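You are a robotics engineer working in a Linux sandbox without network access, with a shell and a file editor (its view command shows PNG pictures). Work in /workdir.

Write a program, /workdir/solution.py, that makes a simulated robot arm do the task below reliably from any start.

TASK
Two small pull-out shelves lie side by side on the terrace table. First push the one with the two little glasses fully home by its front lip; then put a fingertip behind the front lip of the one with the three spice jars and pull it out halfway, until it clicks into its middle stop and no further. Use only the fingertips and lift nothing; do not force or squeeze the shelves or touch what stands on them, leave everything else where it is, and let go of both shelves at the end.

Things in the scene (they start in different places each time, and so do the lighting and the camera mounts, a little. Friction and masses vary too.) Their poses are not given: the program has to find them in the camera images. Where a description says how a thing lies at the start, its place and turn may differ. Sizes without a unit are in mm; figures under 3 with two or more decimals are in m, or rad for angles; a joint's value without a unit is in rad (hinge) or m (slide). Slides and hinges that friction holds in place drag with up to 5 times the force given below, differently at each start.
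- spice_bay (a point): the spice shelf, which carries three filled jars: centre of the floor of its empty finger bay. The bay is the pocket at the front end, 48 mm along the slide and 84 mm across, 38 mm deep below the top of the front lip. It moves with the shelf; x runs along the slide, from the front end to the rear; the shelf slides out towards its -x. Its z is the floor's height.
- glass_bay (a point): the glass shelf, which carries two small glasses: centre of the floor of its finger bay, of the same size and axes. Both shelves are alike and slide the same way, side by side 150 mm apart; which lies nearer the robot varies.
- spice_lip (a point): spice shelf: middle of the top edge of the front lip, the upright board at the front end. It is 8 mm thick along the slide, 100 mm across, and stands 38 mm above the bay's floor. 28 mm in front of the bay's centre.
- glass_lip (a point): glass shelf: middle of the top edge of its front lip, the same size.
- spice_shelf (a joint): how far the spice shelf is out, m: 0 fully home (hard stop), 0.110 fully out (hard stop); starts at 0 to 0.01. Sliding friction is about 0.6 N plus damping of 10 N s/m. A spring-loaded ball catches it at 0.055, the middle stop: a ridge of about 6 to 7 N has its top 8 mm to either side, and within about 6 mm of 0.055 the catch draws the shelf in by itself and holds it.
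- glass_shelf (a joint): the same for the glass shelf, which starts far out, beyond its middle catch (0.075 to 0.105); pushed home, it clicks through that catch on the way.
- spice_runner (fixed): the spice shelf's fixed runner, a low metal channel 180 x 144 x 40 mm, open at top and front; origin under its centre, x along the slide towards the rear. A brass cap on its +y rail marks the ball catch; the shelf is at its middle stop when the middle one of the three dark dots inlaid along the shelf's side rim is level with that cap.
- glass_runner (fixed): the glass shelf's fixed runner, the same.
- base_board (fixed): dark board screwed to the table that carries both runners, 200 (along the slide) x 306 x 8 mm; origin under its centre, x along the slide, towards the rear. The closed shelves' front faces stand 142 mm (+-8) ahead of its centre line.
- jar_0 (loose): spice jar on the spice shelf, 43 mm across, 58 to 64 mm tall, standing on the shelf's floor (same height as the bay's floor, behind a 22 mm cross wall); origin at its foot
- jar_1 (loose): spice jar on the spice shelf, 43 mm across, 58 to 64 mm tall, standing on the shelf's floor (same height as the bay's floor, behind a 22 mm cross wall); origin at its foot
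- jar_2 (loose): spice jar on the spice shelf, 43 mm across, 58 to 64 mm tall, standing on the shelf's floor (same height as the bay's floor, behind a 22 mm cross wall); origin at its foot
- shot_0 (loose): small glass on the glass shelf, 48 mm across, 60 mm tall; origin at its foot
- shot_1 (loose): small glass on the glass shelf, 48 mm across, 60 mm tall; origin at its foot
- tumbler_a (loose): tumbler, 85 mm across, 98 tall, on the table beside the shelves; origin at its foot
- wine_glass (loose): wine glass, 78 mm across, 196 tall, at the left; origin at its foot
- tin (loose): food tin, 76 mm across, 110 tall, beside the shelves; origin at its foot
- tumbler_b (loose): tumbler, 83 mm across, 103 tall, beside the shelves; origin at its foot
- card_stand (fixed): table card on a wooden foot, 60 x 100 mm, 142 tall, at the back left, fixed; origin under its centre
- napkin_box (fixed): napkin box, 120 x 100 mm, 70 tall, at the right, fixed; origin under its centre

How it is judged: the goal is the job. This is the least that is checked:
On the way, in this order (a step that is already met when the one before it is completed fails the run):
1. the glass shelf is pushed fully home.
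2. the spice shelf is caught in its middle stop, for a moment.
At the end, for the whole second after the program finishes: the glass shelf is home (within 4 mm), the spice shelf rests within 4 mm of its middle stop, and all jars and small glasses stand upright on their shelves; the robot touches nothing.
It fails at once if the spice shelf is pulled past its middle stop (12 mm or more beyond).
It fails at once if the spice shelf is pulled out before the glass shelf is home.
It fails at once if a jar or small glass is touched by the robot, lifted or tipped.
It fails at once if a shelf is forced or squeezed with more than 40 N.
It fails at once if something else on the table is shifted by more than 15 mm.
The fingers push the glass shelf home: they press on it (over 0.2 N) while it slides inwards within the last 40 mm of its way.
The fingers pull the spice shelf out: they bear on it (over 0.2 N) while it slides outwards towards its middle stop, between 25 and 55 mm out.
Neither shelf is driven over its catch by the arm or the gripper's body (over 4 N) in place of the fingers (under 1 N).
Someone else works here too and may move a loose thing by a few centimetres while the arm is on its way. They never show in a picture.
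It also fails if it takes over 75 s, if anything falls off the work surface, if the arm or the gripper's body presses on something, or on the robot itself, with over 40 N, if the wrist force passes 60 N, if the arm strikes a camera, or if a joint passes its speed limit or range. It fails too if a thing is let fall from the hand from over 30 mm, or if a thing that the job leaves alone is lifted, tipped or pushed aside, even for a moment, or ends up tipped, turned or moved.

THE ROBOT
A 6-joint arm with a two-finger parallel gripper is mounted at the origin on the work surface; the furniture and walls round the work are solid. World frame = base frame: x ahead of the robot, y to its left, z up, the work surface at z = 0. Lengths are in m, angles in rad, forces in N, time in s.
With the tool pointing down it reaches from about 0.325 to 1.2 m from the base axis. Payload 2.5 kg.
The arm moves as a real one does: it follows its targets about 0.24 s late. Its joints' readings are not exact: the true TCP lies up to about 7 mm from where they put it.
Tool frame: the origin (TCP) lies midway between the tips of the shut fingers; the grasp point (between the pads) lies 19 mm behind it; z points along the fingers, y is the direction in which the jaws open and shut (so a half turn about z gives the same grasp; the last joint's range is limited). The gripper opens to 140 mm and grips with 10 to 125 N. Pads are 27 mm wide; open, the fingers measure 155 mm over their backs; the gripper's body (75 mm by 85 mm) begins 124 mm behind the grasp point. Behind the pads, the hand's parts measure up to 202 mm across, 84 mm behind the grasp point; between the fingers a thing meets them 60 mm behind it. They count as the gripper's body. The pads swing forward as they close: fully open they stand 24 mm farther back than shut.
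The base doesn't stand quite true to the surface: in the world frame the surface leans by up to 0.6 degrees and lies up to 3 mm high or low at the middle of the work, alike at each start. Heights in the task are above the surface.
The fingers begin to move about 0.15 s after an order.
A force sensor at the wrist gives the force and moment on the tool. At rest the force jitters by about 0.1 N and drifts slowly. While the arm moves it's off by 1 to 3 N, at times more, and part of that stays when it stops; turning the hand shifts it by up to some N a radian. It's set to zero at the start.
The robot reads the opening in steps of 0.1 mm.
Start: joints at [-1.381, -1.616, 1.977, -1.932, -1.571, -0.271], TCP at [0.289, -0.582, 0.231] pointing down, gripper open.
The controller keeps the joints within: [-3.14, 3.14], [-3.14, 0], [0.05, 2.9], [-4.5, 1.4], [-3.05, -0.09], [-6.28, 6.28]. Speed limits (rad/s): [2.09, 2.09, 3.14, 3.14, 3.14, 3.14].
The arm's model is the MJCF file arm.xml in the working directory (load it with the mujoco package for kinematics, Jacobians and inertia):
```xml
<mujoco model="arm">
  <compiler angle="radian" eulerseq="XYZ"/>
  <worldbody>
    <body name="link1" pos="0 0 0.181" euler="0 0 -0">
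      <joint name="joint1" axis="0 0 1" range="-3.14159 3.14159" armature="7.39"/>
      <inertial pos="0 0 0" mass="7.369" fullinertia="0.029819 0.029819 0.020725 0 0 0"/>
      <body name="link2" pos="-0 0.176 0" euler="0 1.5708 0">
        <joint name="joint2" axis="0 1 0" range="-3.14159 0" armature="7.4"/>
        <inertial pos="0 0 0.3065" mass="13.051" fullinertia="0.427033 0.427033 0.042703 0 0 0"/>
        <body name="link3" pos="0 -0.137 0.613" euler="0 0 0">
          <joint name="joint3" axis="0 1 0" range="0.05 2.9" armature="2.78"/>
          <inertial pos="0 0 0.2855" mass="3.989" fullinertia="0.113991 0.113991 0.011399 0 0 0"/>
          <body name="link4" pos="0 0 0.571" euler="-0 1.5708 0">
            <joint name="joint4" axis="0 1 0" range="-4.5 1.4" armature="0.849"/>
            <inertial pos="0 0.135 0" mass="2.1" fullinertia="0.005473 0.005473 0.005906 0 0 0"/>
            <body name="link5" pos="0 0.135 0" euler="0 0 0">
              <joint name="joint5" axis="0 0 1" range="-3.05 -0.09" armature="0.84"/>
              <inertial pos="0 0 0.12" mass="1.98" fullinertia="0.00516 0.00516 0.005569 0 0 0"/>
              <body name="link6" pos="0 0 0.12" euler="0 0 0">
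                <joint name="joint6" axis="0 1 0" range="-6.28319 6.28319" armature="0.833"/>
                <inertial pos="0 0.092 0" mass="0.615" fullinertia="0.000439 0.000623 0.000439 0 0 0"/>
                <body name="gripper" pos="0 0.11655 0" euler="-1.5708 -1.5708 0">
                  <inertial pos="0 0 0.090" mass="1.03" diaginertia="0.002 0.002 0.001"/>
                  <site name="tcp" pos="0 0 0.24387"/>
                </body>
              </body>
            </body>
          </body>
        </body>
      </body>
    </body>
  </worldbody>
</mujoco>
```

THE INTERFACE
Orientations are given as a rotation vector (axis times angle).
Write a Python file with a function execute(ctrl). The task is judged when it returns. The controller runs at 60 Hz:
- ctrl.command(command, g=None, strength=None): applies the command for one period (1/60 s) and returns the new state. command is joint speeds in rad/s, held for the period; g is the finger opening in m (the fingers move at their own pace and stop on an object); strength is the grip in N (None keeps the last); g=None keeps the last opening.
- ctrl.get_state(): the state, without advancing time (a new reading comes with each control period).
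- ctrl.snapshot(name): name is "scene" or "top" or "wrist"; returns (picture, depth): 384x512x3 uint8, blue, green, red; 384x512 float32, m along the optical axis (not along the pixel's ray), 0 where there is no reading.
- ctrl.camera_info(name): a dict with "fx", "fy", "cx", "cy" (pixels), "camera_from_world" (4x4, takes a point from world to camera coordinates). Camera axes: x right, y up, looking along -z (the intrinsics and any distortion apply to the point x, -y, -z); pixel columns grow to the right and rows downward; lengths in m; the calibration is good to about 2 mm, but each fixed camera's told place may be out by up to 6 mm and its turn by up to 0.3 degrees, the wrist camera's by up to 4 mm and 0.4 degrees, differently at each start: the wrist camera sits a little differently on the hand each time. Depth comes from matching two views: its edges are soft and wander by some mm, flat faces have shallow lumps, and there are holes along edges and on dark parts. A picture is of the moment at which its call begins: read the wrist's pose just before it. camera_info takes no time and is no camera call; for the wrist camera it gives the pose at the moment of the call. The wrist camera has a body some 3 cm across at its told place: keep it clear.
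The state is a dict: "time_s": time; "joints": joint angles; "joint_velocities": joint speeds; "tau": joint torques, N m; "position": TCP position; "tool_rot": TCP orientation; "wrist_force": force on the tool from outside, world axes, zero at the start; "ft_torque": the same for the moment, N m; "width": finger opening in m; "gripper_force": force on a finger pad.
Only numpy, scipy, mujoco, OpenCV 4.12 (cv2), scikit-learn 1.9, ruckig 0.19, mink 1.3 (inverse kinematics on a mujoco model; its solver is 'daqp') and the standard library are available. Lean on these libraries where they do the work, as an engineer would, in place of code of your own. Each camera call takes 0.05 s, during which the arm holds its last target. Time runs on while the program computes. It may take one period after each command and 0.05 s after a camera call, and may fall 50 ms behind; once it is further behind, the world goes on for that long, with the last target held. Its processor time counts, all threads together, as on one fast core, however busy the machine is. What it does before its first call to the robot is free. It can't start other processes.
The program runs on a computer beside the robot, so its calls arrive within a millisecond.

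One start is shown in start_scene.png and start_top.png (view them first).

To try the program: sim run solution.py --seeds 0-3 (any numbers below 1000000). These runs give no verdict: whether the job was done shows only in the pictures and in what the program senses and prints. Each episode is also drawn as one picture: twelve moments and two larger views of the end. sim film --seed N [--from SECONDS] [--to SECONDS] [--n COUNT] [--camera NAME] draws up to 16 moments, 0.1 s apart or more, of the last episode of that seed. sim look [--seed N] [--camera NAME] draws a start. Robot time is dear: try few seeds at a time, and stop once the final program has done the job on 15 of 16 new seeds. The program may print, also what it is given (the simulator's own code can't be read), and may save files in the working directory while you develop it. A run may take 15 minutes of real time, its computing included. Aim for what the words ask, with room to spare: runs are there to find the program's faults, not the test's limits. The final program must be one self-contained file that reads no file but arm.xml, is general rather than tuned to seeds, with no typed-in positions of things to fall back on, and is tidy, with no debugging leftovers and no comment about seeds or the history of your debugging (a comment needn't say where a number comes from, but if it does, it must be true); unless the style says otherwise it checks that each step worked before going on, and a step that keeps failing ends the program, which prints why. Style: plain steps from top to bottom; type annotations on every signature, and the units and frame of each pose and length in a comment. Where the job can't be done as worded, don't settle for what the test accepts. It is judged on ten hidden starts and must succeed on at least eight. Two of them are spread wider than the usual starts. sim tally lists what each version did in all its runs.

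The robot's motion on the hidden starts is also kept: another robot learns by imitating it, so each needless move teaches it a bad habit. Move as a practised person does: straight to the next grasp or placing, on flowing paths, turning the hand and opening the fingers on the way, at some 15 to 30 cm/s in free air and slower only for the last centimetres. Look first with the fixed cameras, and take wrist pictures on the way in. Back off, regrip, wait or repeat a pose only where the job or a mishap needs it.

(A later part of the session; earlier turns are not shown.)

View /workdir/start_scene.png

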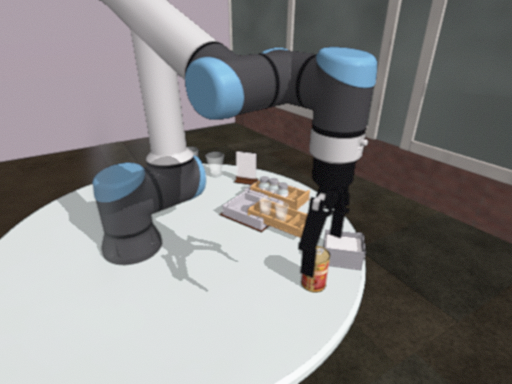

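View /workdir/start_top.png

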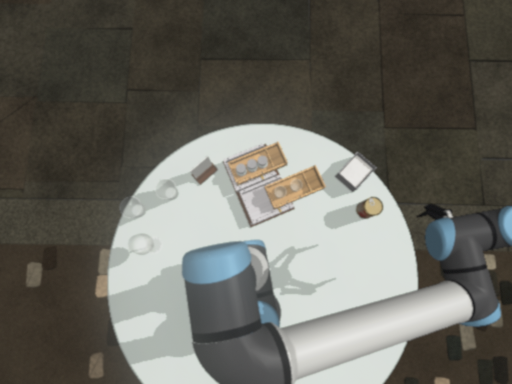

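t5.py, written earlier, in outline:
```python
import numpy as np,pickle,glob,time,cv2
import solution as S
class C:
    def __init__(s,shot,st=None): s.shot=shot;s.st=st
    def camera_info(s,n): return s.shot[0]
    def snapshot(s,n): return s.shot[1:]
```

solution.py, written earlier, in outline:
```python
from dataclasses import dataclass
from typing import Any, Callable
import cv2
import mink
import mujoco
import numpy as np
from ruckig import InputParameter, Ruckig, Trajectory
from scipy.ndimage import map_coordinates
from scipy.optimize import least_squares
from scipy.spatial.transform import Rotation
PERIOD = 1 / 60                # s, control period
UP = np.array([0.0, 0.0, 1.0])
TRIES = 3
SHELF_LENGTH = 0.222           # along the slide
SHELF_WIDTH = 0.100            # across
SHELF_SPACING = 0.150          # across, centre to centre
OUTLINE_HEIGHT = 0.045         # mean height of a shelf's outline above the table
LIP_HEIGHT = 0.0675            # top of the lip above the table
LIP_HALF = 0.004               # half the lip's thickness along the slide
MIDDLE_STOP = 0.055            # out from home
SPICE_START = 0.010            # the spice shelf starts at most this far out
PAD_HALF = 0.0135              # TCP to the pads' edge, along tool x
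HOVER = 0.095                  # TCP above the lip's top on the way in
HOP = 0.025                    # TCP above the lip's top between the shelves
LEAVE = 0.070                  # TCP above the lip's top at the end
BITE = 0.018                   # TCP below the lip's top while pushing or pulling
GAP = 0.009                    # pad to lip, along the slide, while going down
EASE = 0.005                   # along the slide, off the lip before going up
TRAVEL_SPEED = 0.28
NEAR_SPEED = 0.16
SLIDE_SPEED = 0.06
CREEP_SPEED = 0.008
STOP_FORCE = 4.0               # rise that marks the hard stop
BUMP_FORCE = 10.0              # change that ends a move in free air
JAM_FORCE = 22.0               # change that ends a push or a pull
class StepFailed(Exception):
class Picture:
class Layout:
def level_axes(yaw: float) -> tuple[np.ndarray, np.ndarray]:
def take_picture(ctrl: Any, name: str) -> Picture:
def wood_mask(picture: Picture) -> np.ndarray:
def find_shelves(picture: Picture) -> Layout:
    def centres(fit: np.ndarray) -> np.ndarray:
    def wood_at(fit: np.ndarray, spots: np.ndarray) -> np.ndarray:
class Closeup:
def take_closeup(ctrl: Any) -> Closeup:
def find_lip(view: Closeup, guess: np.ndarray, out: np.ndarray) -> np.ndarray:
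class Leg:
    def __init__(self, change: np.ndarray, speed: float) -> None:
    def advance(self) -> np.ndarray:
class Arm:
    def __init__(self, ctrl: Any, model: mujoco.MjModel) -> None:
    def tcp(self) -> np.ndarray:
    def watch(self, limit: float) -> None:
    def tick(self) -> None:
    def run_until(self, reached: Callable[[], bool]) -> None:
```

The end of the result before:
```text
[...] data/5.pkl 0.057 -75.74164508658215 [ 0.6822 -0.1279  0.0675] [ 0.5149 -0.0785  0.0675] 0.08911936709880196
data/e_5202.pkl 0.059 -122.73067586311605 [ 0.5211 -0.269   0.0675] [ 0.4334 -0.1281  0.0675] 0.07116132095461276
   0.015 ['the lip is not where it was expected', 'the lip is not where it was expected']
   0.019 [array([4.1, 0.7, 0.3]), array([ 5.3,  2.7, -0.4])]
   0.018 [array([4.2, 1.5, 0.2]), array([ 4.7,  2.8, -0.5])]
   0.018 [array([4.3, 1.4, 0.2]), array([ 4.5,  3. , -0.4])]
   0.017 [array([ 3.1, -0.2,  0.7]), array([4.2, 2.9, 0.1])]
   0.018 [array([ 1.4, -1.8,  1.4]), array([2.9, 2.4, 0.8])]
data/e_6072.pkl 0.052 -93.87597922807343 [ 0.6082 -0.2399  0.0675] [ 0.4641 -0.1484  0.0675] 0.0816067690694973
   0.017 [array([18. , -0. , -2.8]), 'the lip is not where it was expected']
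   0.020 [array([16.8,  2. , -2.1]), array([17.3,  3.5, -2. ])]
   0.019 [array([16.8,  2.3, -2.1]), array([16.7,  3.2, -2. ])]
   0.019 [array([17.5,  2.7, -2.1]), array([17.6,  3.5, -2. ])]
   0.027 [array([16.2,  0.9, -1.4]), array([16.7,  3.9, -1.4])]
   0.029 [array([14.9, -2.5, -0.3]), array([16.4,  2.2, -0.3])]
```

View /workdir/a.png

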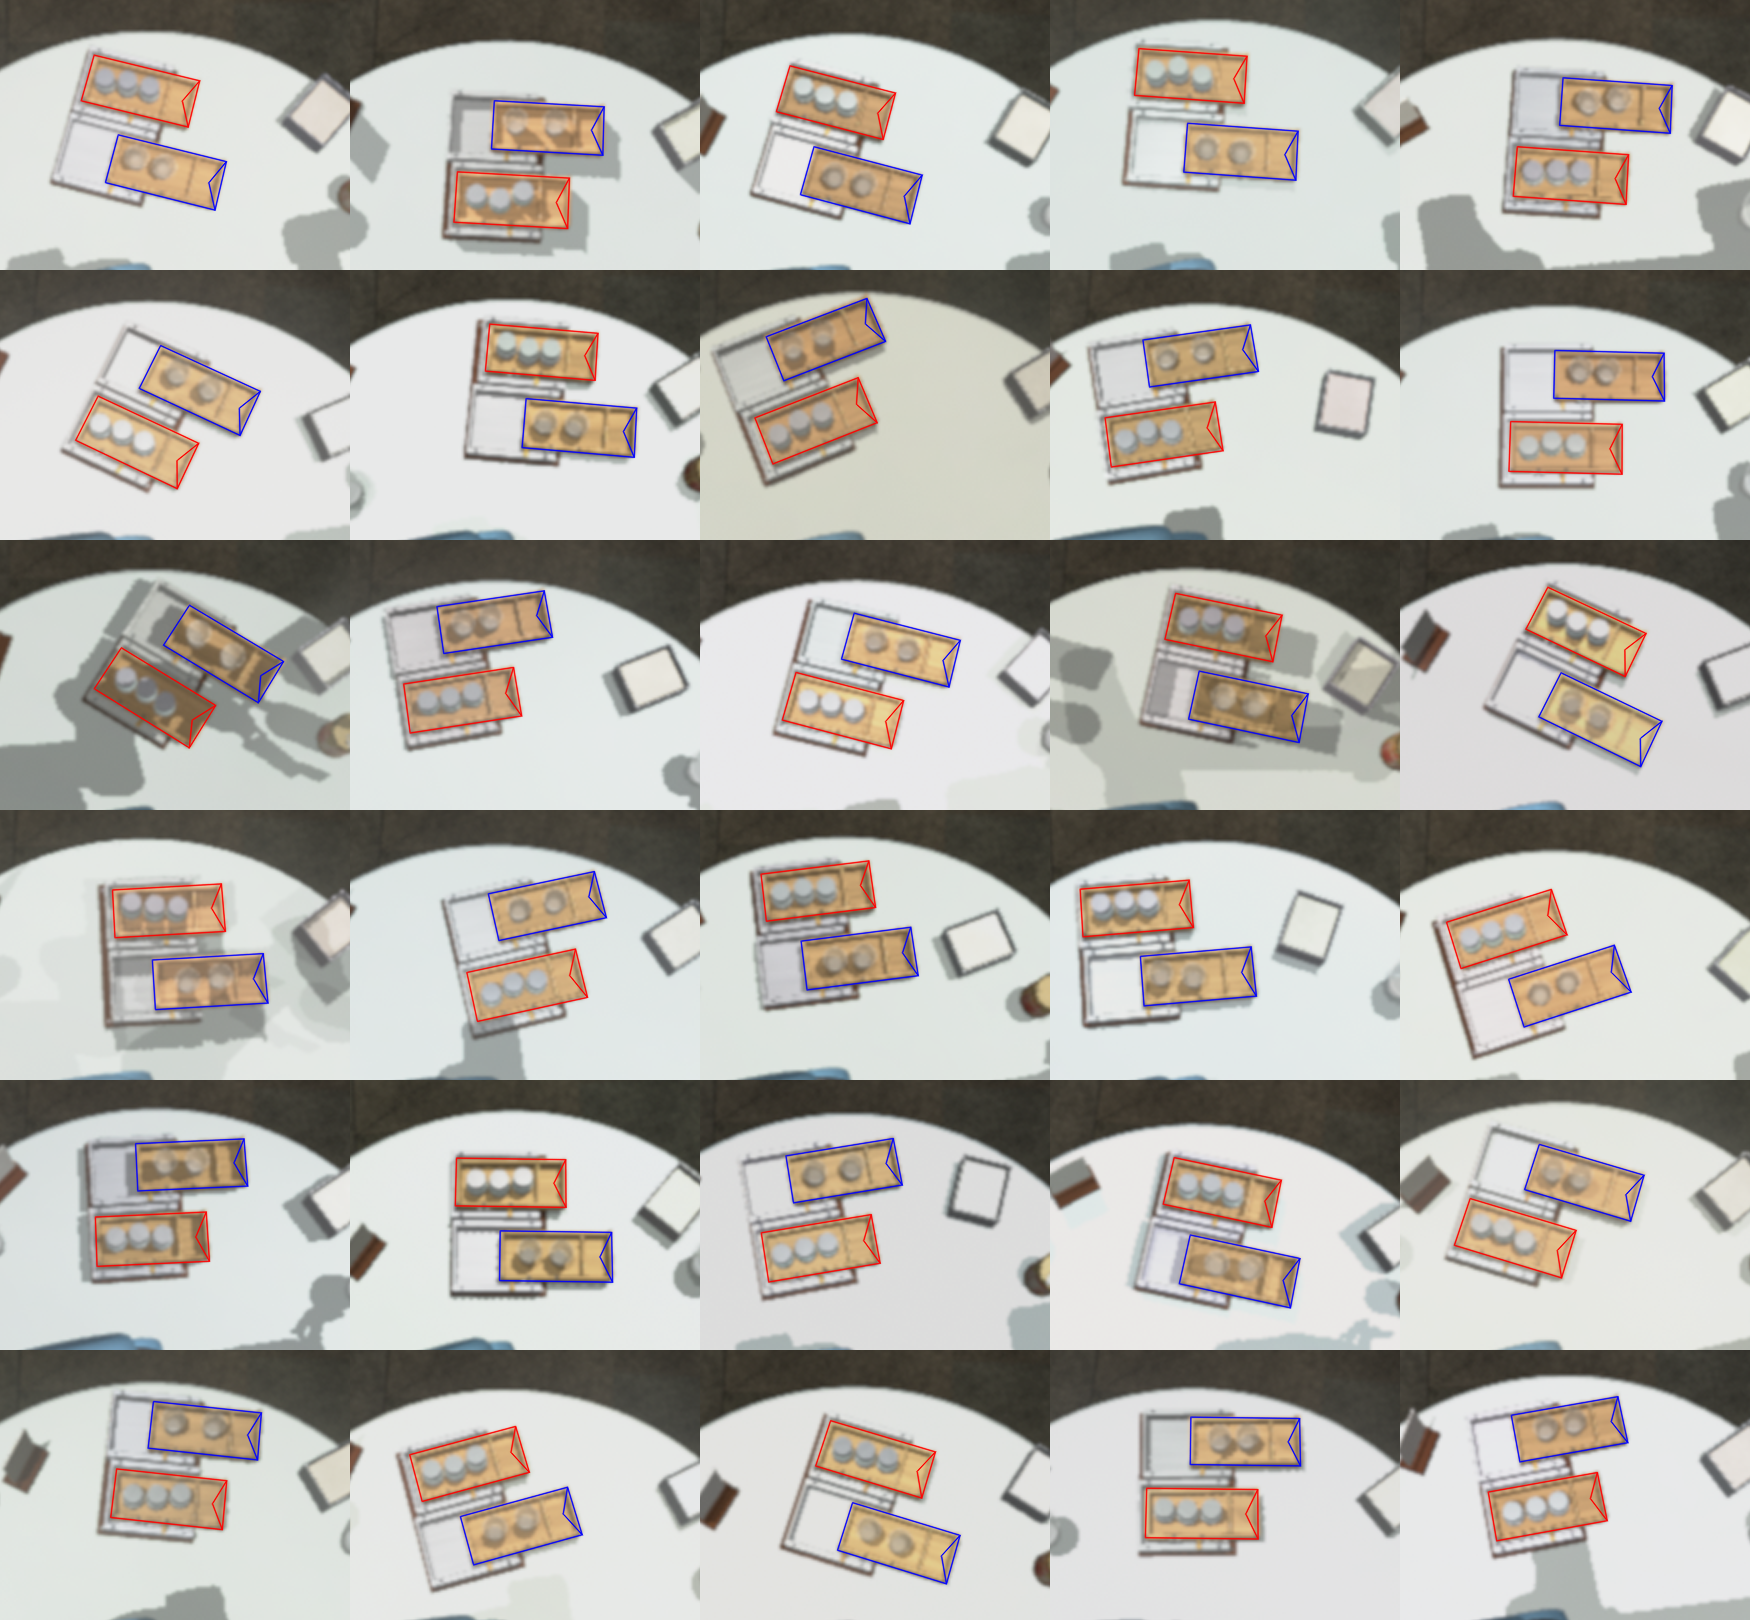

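```bash
cd /workdir; cat > wrap.txt <<'E'


_execute = execute
def execute(ctrl):
    import pickle
    class W:
        log=[];shots=[]
        def get_state(s): return ctrl.get_state()
        def camera_info(s,n): return ctrl.camera_info(n)
        def snapshot(s,n):
            st=ctrl.get_state();i=ctrl.camera_info(n);r=ctrl.snapshot(n);s.shots.append((n,st,i)+tuple(r));return r
        def command(s,c,**k):
            st=ctrl.command(c,**k);s.log.append((np.array(c),st));return st
    w=W()
    try: _execute(w)
    finally:
        tag=int(abs(w.shots[0][2]['camera_from_world'][0][3])*1e6);print('tag',tag)
        pickle.dump(dict(log=w.log,shots=w.shots),open(f'data/r_{tag}.pkl','wb'))
E
cat solution.py wrap.txt > dev.py; sim run dev.py --seeds 14,3
cat > plot.py <<'E'
import numpy as np,pickle,cv2,sys
import solution as S
from t5 import C
def panel(xs,yss,title,w=900,h=300,yr=None):
    im=np.full((h,w,3),255,np.uint8);x0,x1=xs.min(),xs.max()
    y0,y1=yr or (min(y.min() for y in yss),max(y.max() for y in yss))
    X=lambda x:40+(x-x0)/(x1-x0)*(w-50);Y=lambda y:h-20-(y-y0)/(y1-y0)*(h-40)
    def ticks(a,b,n):
        s=min([k for k in(.1,.2,.5,1,2,5,10,20,50,100) if (b-a)/k<=n]);return np.arange(np.ceil(a/s)*s,b,s)
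    for t in ticks(x0,x1,24):cv2.line(im,(int(X(t)),0),(int(X(t)),h-20),(225,)*3);cv2.putText(im,'%g'%round(t,2),(int(X(t))-8,h-5),0,.35,0)
    for t in ticks(y0,y1,12):cv2.line(im,(40,int(Y(t))),(w,int(Y(t))),(225,)*3);cv2.putText(im,'%g'%round(t,2),(2,int(Y(t))+4),0,.35,0)
    for y,c in zip(yss,[(0,0,220),(0,160,0),(220,0,0),(0,0,0)]):cv2.polylines(im,[np.c_[X(xs),Y(y)].astype(np.int32)],False,c,1,cv2.LINE_AA)
    cv2.putText(im,title,(50,14),0,.45,0);return im
def load(tag):
    d=pickle.load(open(f'data/r_{tag}.pkl','rb'))
    L=S.find_shelves(S.take_picture(C(d['shots'][0][2:]),'top'));A=np.array([L.out,np.cross(S.UP,L.out),S.UP])
    t=np.array([l[1]['time_s'] for l in d['log']]);p=np.array([l[1]['position'] for l in d['log']]);f=np.array([l[1]['wrist_force'] for l in d['log']])@A.T
    return d,L,t,(p-L.glass_lip*[1,1,0])@A.T*1e3,f
if __name__=='__main__':
  cols=[]
  for tag in sys.argv[1:]:
    d,L,t,p,f=load(tag);sp=np.linalg.norm(np.gradient(p,t,axis=0),axis=1)
    g=(abs(p[:,1])<40)&(p[:,2]<60);s=(abs(p[:,1])>100)&(p[:,2]<60)
    ps=[panel(t,[sp],'speed'),panel(t,list(f.T),'force u v z'),panel(p[g,0],[f[g,0]],'push force vs u')]
    ps.append(panel(p[s,0],[f[s,0]],'pull force vs u') if s.any() else ps[0])
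    k=p[:,0]<100;ps.append(panel(p[k,0],[p[k,2]],'z vs u'))
    cols.append(np.vstack(ps))
  cv2.imwrite('a.png',np.hstack(cols))
E
```

```text
seed 14: ran (12.9 s)
  peaks (forces smoothed over 0.04 s; joint_speed as a share of its limit): {'wrist_N': 19.42, 'joint_speed': 0.25}
  printed:
    corr [  1.5 -17.7  -2.3] stagger 0.08160676906949732 tcp [-0.01553179 -0.02181817  0.09511707]
    home -0.00840770404339896 6.3333
    corr2 [0.8 1.3 1.4] spice out 0.007008831459178246
    spice vs touch 0.05513566933832568
    glass vs touch 0.0029594841709935957
    tag 4096
seed 3: stopped at 5.33 s: the program stopped with an error, or used up its computing time (5.33 s)
  peaks (forces smoothed over 0.04 s; joint_speed as a share of its limit): {'wrist_N': 20.89, 'joint_speed': 0.24}
  printed:
    Traceback (most recent call last):
      File "/workdir/dev.py", line 372, in execute
        try: _execute(w)
             ~~~~~~~~^^^
      File "/workdir/dev.py", line 332, in execute
        arm.flow(0.003)
        ~~~~~~~~^^^^^^^
      File "/workdir/dev.py", line 286, in flow
        self.run_until(lambda: np.linalg.norm(self.goal[:3] - self.pose[:3]) <= blend)
        ~~~~~~~~~~~~~~^^^^^^^^^^^^^^^^^^^^^^^^^^^^^^^^^^^^^^^^^^^^^^^^^^^^^^^^^^^^^^^^
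      File "/workdir/dev.py", line 272, in run_until
        self.tick()
        ~~~~~~~~~^^
      File "/workdir/dev.py", line 266, in tick
        raise StepFailed(f"the fingers met something hard at {self.tcp.round(3)}")
    program.StepFailed: the fingers met something hard at [ 0.507 -0.098  0.049]
    corr [ 0.6 -3.8 -0.5] stagger 0.10424985173583814 tcp [-0.00440983 -0.03913392  0.09443722]
    home 0.0040622101349087674 5.2333
    tag 5898
seed 3 drawn, picture: /workdir/pics/film_10_3.png
seed 14 drawn, picture: /workdir/pics/film_10_14.png
2 run
```

```bash
cd /workdir; python plot.py 4096 5898; python - <<'E'
from plot import *
np.set_printoptions(precision=2,suppress=True)
d,L,t,p,f=load(4096)
for i in np.nonzero((t>6.1)&(t<6.9))[0]:print('%.3f'%t[i],p[i],f[i])
d,L,t,p,f=load(5898)
for i in np.nonzero((t>5.0))[0]:print('%.3f'%t[i],p[i],f[i])
E
```

View /workdir/a.png

View /workdir/pics/film_10_14.png

```text
6.117 [-53.49   2.78  47.2 ] [ 2.83  1.34 -3.12]
6.133 [-53.63   2.78  47.2 ] [ 2.63  1.57 -2.96]
6.150 [-53.77   2.78  47.2 ] [ 2.72  1.41 -3.11]
6.167 [-53.9    2.78  47.2 ] [ 2.54  1.81 -3.24]
6.183 [-54.02   2.78  47.2 ] [ 2.56  1.68 -3.26]
6.200 [-54.17   2.78  47.21] [ 2.36  1.86 -3.08]
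6.217 [-54.3    2.78  47.2 ] [ 2.75  1.81 -2.97]
6.233 [-54.43   2.78  47.2 ] [ 2.64  1.92 -3.12]
6.250 [-54.56   2.78  47.2 ] [ 2.56  1.75 -3.07]
6.267 [-54.7    2.78  47.2 ] [ 2.2   1.34 -3.04]
6.283 [-54.83   2.78  47.19] [ 2.29  1.41 -3.18]
6.300 [-54.91   2.78  47.22] [ 6.15  1.43 -3.92]
6.317 [-54.96   2.79  47.23] [ 7.09  1.44 -4.63]
6.333 [-54.99   2.8   47.25] [ 8.34  1.43 -5.32]
6.350 [-55.04   2.79  47.26] [ 9.46  1.46 -5.65]
6.367 [-55.06   2.8   47.28] [10.86  1.42 -6.47]
6.383 [-55.09   2.79  47.29] [12.1   1.86 -7.07]
6.400 [-55.13   2.8   47.3 ] [13.2   1.91 -7.49]
6.417 [-55.17   2.79  47.3 ] [14.46  1.77 -8.02]
6.433 [-55.19   2.81  47.32] [15.3   1.96 -8.2 ]
6.450 [-55.22   2.8   47.33] [15.93  2.06 -8.97]
6.467 [-55.25   2.8   47.33] [16.88  2.   -9.26]
6.483 [-55.25   2.81  47.35] [17.18  2.08 -9.23]
6.500 [-55.25   2.81  47.36] [17.55  2.16 -9.67]
6.517 [-55.25   2.8   47.34] [16.99  2.26 -9.62]
6.533 [-55.21   2.8   47.35] [16.24  2.17 -9.32]
6.550 [-55.13   2.78  47.34] [15.33  2.23 -9.05]
6.567 [-55.06   2.78  47.33] [14.03  1.88 -8.34]
6.583 [-55.02   2.77  47.31] [11.8   1.93 -7.63]
6.600 [-54.93   2.78  47.29] [ 9.64  1.55 -6.69]
6.617 [-54.84   2.77  47.27] [ 6.65  1.73 -5.37]
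6.633 [-54.74   2.78  47.25] [ 3.34  1.62 -4.28]
6.650 [-54.63   2.77  47.21] [ 0.37  0.88 -0.74]
6.667 [-54.48   2.76  47.2 ] [-1.03  0.14  0.39]
6.683 [-54.27   2.74  47.21] [-0.8   0.02  0.02]
6.700 [-53.96   2.73  47.23] [-0.94  0.01  0.19]
6.717 [-53.64   2.72  47.28] [-0.6  -0.24 -0.56]
6.733 [-53.32   2.71  47.36] [-0.62 -0.27 -0.4 ]
6.750 [-52.99   2.68  47.48] [-0.87 -0.19 -0.51]
6.767 [-52.68   2.68  47.65] [-0.62 -0.45 -0.52]
6.783 [-52.38   2.67  47.89] [-0.37  0.13 -1.46]
6.800 [-52.11   2.67  48.2 ] [ 0.08  0.27 -1.45]
6.817 [-51.86   2.66  48.61] [ 0.39 -0.2  -1.51]
6.833 [-51.66   2.65  49.11] [-0.21 -0.59 -1.94]
6.850 [-51.46   2.64  49.71] [-0.32 -0.29 -1.88]
6.867 [-51.29   2.61  50.43] [-0.08 -0.26 -1.34]
6.883 [-51.14   2.62  51.28] [ 0.29 -0.34 -1.8 ]
5.017 [-74.41  -0.2   49.1 ] [ 1.46  1.28 -1.68]
5.033 [-75.    -0.21  49.08] [ 1.4   1.2  -1.98]
5.050 [-75.52  -0.21  49.1 ] [ 1.72  0.92 -1.54]
5.067 [-76.    -0.21  49.1 ] [ 2.05  1.53 -1.17]
5.083 [-76.44  -0.2   49.11] [ 2.03  1.1  -1.07]
5.100 [-76.85  -0.21  49.1 ] [ 1.98  0.74 -1.19]
5.117 [-77.22  -0.21  49.1 ] [ 1.93  1.3  -1.2 ]
5.133 [-77.56  -0.2   49.11] [ 1.69  1.31 -1.23]
5.150 [-77.86  -0.21  49.1 ] [ 1.49  1.06 -1.15]
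5.167 [-78.16  -0.21  49.1 ] [ 1.62  0.99 -1.39]
5.183 [-78.43  -0.21  49.1 ] [ 1.6   0.73 -1.29]
5.200 [-78.67  -0.21  49.11] [ 1.44  0.82 -1.55]
5.217 [-78.85  -0.21  49.12] [ 7.67  0.75 -3.41]
5.233 [-78.9   -0.18  49.19] [ 9.65  0.97 -6.03]
5.250 [-78.95  -0.2   49.23] [11.61  1.42 -8.02]
5.267 [-79.01  -0.19  49.26] [ 13.6    2.01 -10.1 ]
5.283 [-79.06  -0.19  49.29] [ 15.42   2.06 -11.75]
5.300 [-79.11  -0.19  49.32] [ 17.15   2.24 -13.1 ]
5.317 [-79.15  -0.2   49.34] [ 19.08   2.43 -14.01]
5.333 [-79.18  -0.19  49.37] [ 20.28   2.86 -15.35]
```

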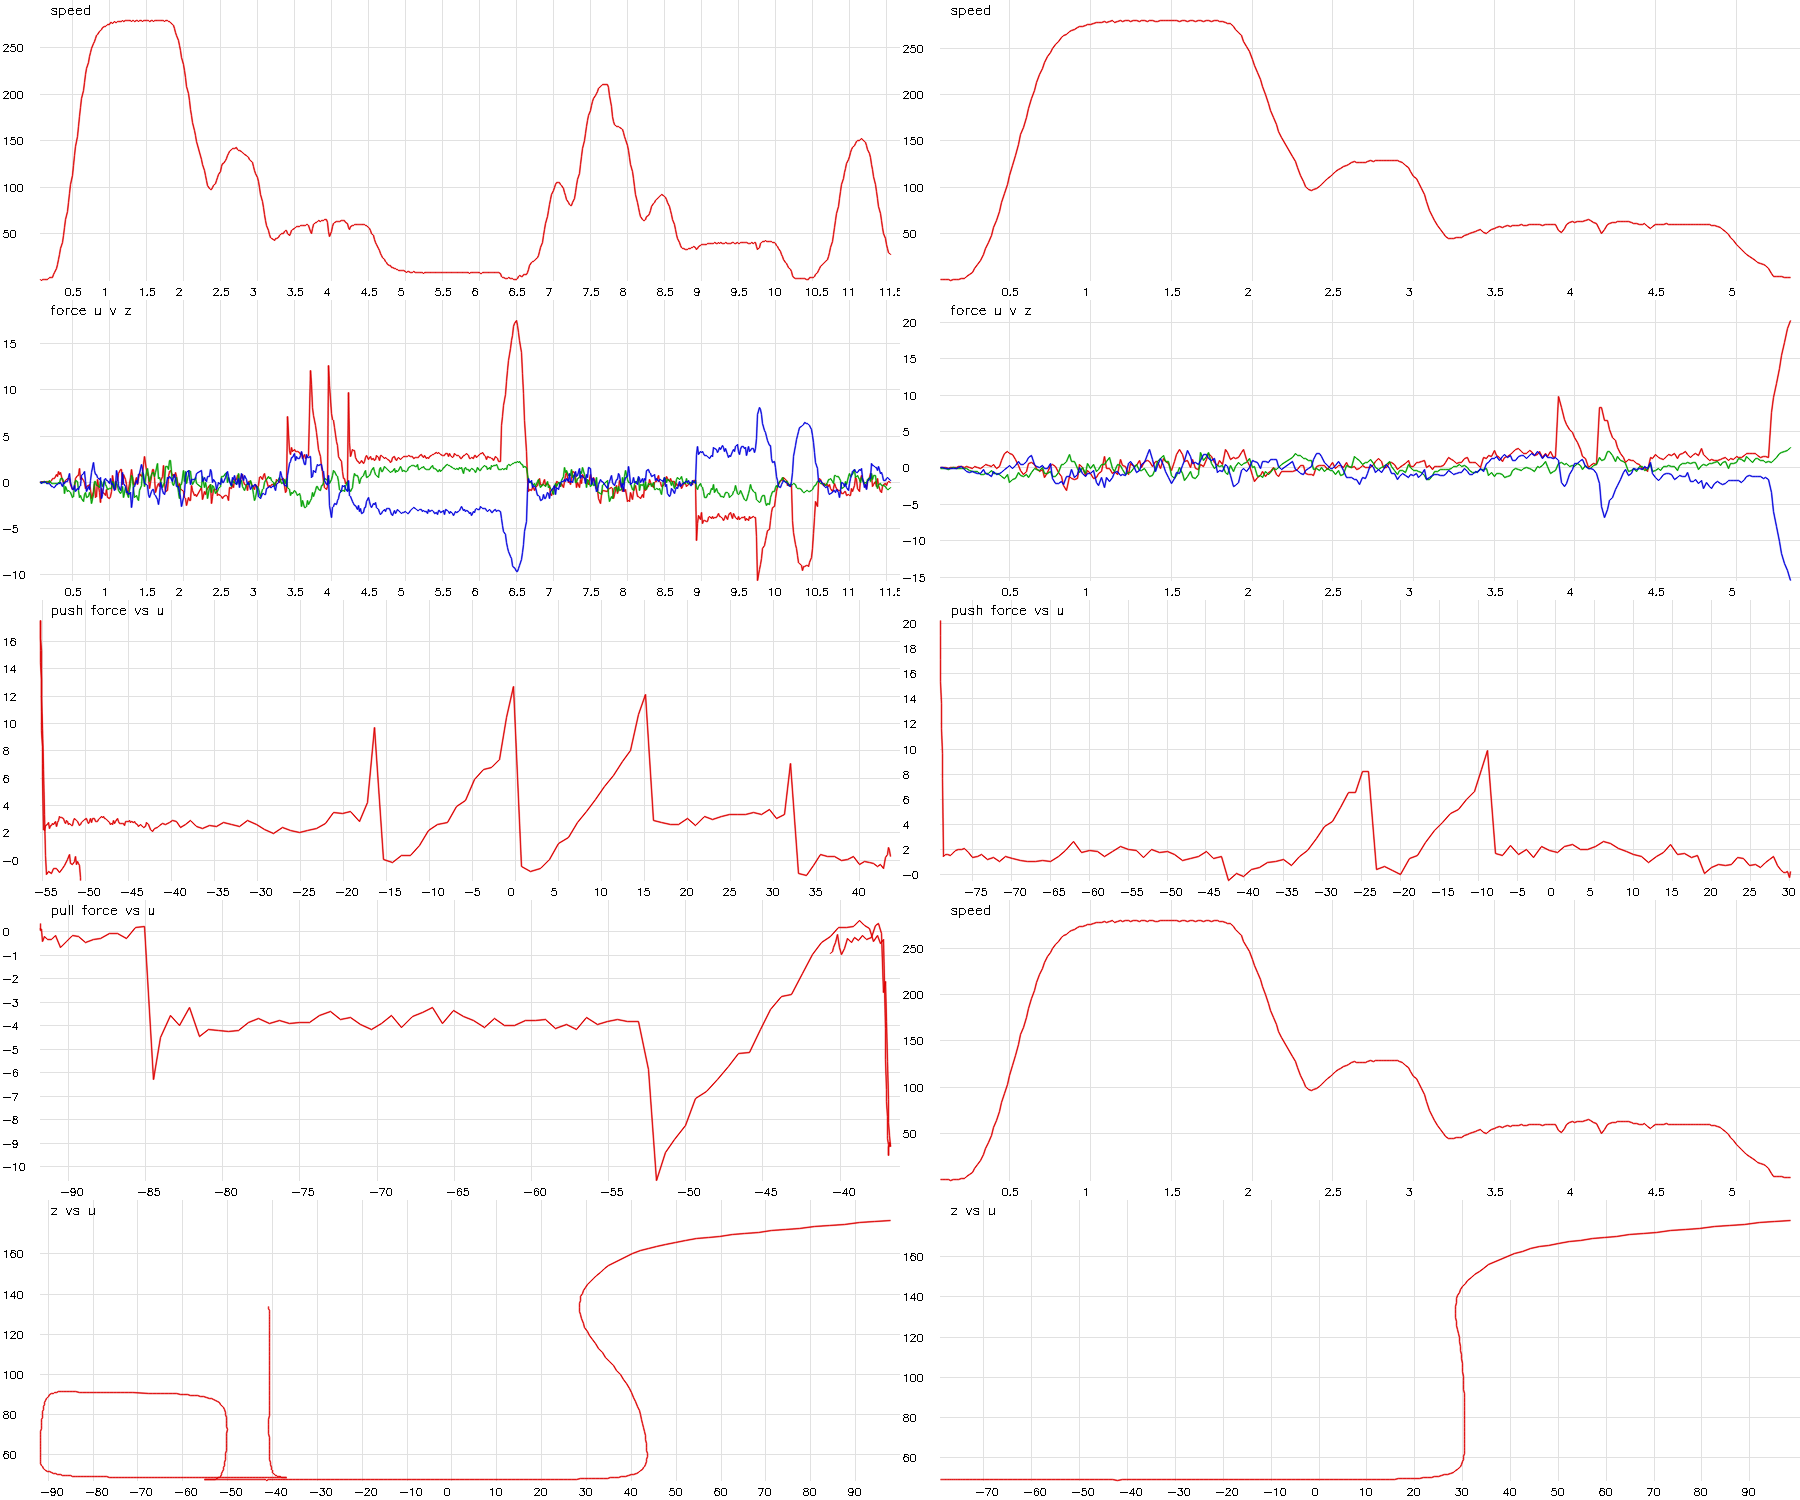

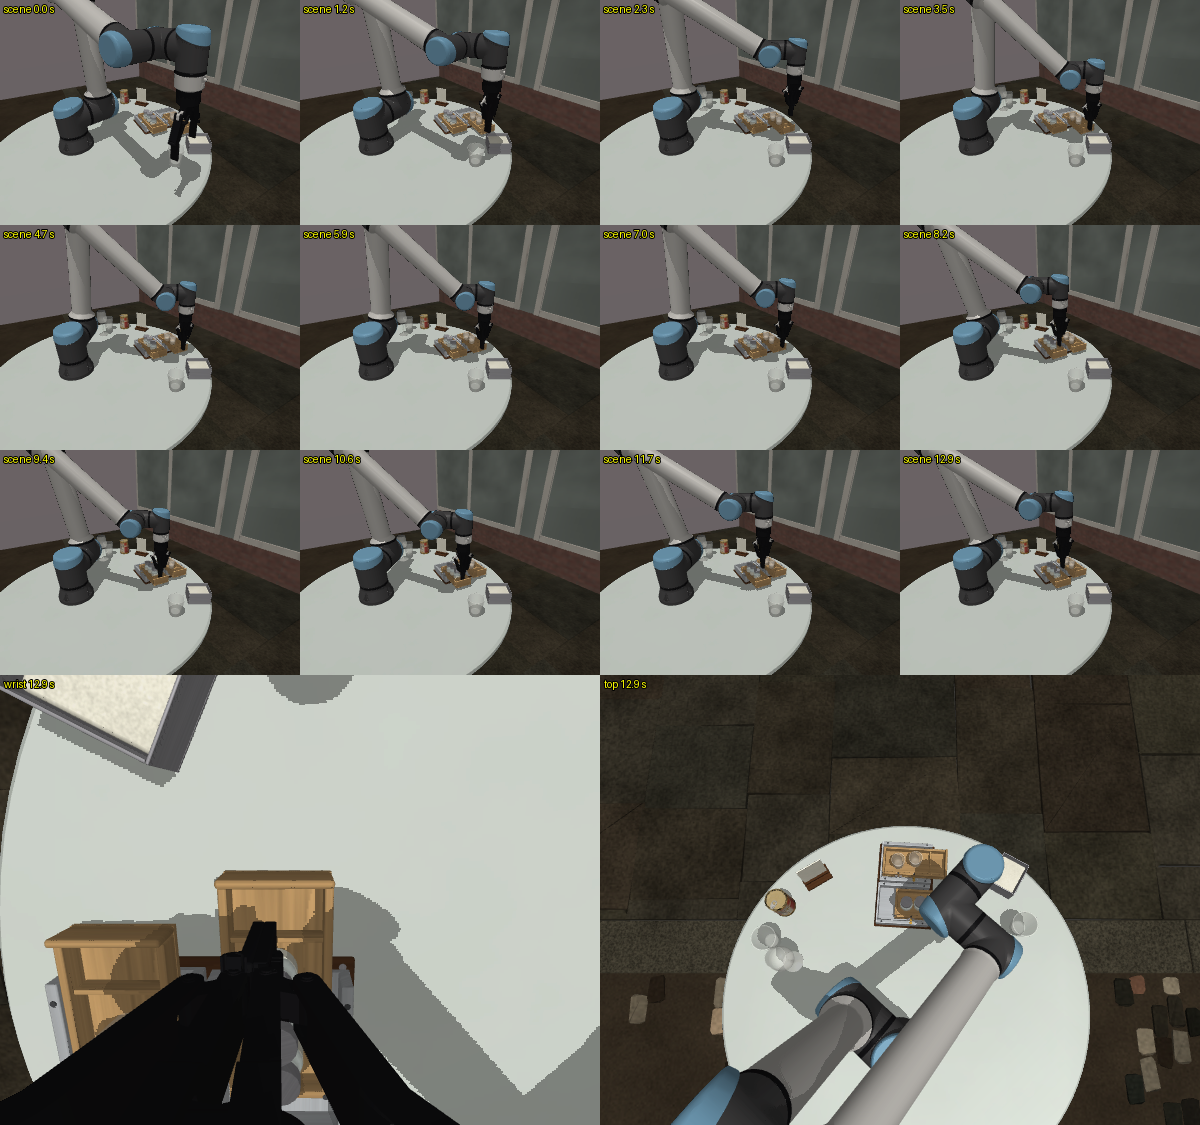

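```bash
cd /workdir; cat > t6.py <<'E'
from plot import *
tiles=[]
for f in ['data/r_5898.pkl','data/r_4096.pkl','data/e_5202.pkl']:
    d=pickle.load(open(f,'rb'));top=d['top'] if 'top' in d else d['shots'][0][2:]
    p=S.take_picture(C(top),'top');L=S.find_shelves(p);m=S.wood_mask(p)
    row=[]
    for src in (p.colour,cv2.cvtColor(m.astype(np.uint8)*200,cv2.COLOR_GRAY2BGR)):
      im=cv2.resize(src,None,fx=6,fy=6,interpolation=0)
      for lip,col in((L.glass_lip,(255,0,0)),(L.spice_lip,(0,0,255))):
        a=np.cross(S.UP,L.out);q=[]
        for u,v in((.004,.05),(.004,-.05),(-.218,-.05),(-.218,.05),(.004,.05)):
            x=lip+u*L.out+v*a;x[2]=.045;h=p.projection@np.r_[x,1];q.append(h[:2]/h[2]*6+2.5)
        cv2.polylines(im,[(np.array(q)*16).astype(np.int32)],False,col,1,cv2.LINE_AA,4)
      x=(L.glass_lip+L.spice_lip)/2-.11*L.out;h=p.projection@np.r_[x,1];c=(h[:2]/h[2]*6).astype(int)
      row.append(im[c[1]-280:c[1]+280,c[0]-310:c[0]+310])
    tiles.append(np.vstack(row))
    print(f,np.degrees(np.arctan2(L.out[1],L.out[0])))
    for sh in d['shots'][1:]:
        if 'top' not in d: sh=sh[1:]
        v=S.take_closeup(C(sh[1:],sh[0]));A=np.array([L.out,np.cross(S.UP,L.out),S.UP]);r=[]
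        for g in (L.glass_lip,L.spice_lip):
            try:
                l=S.find_lip(v,g,L.out);w=(v.wood-l)@A.T;w=w[(abs(w)<[.008,.045,.0065]).all(1)]
                r.append((((l-g)@A.T*1e3).round(1),len(w),round(-np.degrees(np.polyfit(w[:,1],w[:,0],1)[0]),2)))
            except S.StepFailed as e:r.append(None)
        print('  ',r)
cv2.imwrite('a.png',np.hstack(tiles))
E
python t6.py
```

View /workdir/a.png

```text
data/r_5898.pkl -76.40951644497281
   [(array([ 3.8, -0.3, -0.5]), 379, np.float64(0.42)), (array([ 6.8,  0. , -2.9]), 97, np.float64(14.68))]
data/r_4096.pkl -93.87597922807343
   [(array([17.5,  2.7, -2.3]), 459, np.float64(-0.05)), (array([17.4,  4.1, -2.1]), 555, np.float64(-0.49))]
   [None, (array([16.1,  3.4, -1.1]), 1017, np.float64(0.03))]
   [None, None]
data/e_5202.pkl -122.73067586311605
   [None, None]
   [None, None]
   [(array([4.1, 0.7, 0.3]), 428, np.float64(-0.47)), (array([ 5.3,  2.7, -0.4]), 577, np.float64(0.03))]
   [(array([4.2, 1.5, 0.2]), 496, np.float64(0.42)), (array([ 4.7,  2.8, -0.5]), 975, np.float64(0.12))]
   [(array([4.3, 1.4, 0.2]), 508, np.float64(0.13)), (array([ 4.5,  3. , -0.4]), 724, np.float64(0.57))]
   [(array([ 3.1, -0.2,  0.7]), 805, np.float64(0.62)), (array([4.2, 2.9, 0.1]), 748, np.float64(-0.11))]
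   [(array([ 1.4, -1.8,  1.4]), 794, np.float64(0.6)), (array([2.9, 2.4, 0.8]), 768, np.float64(0.26))]
```

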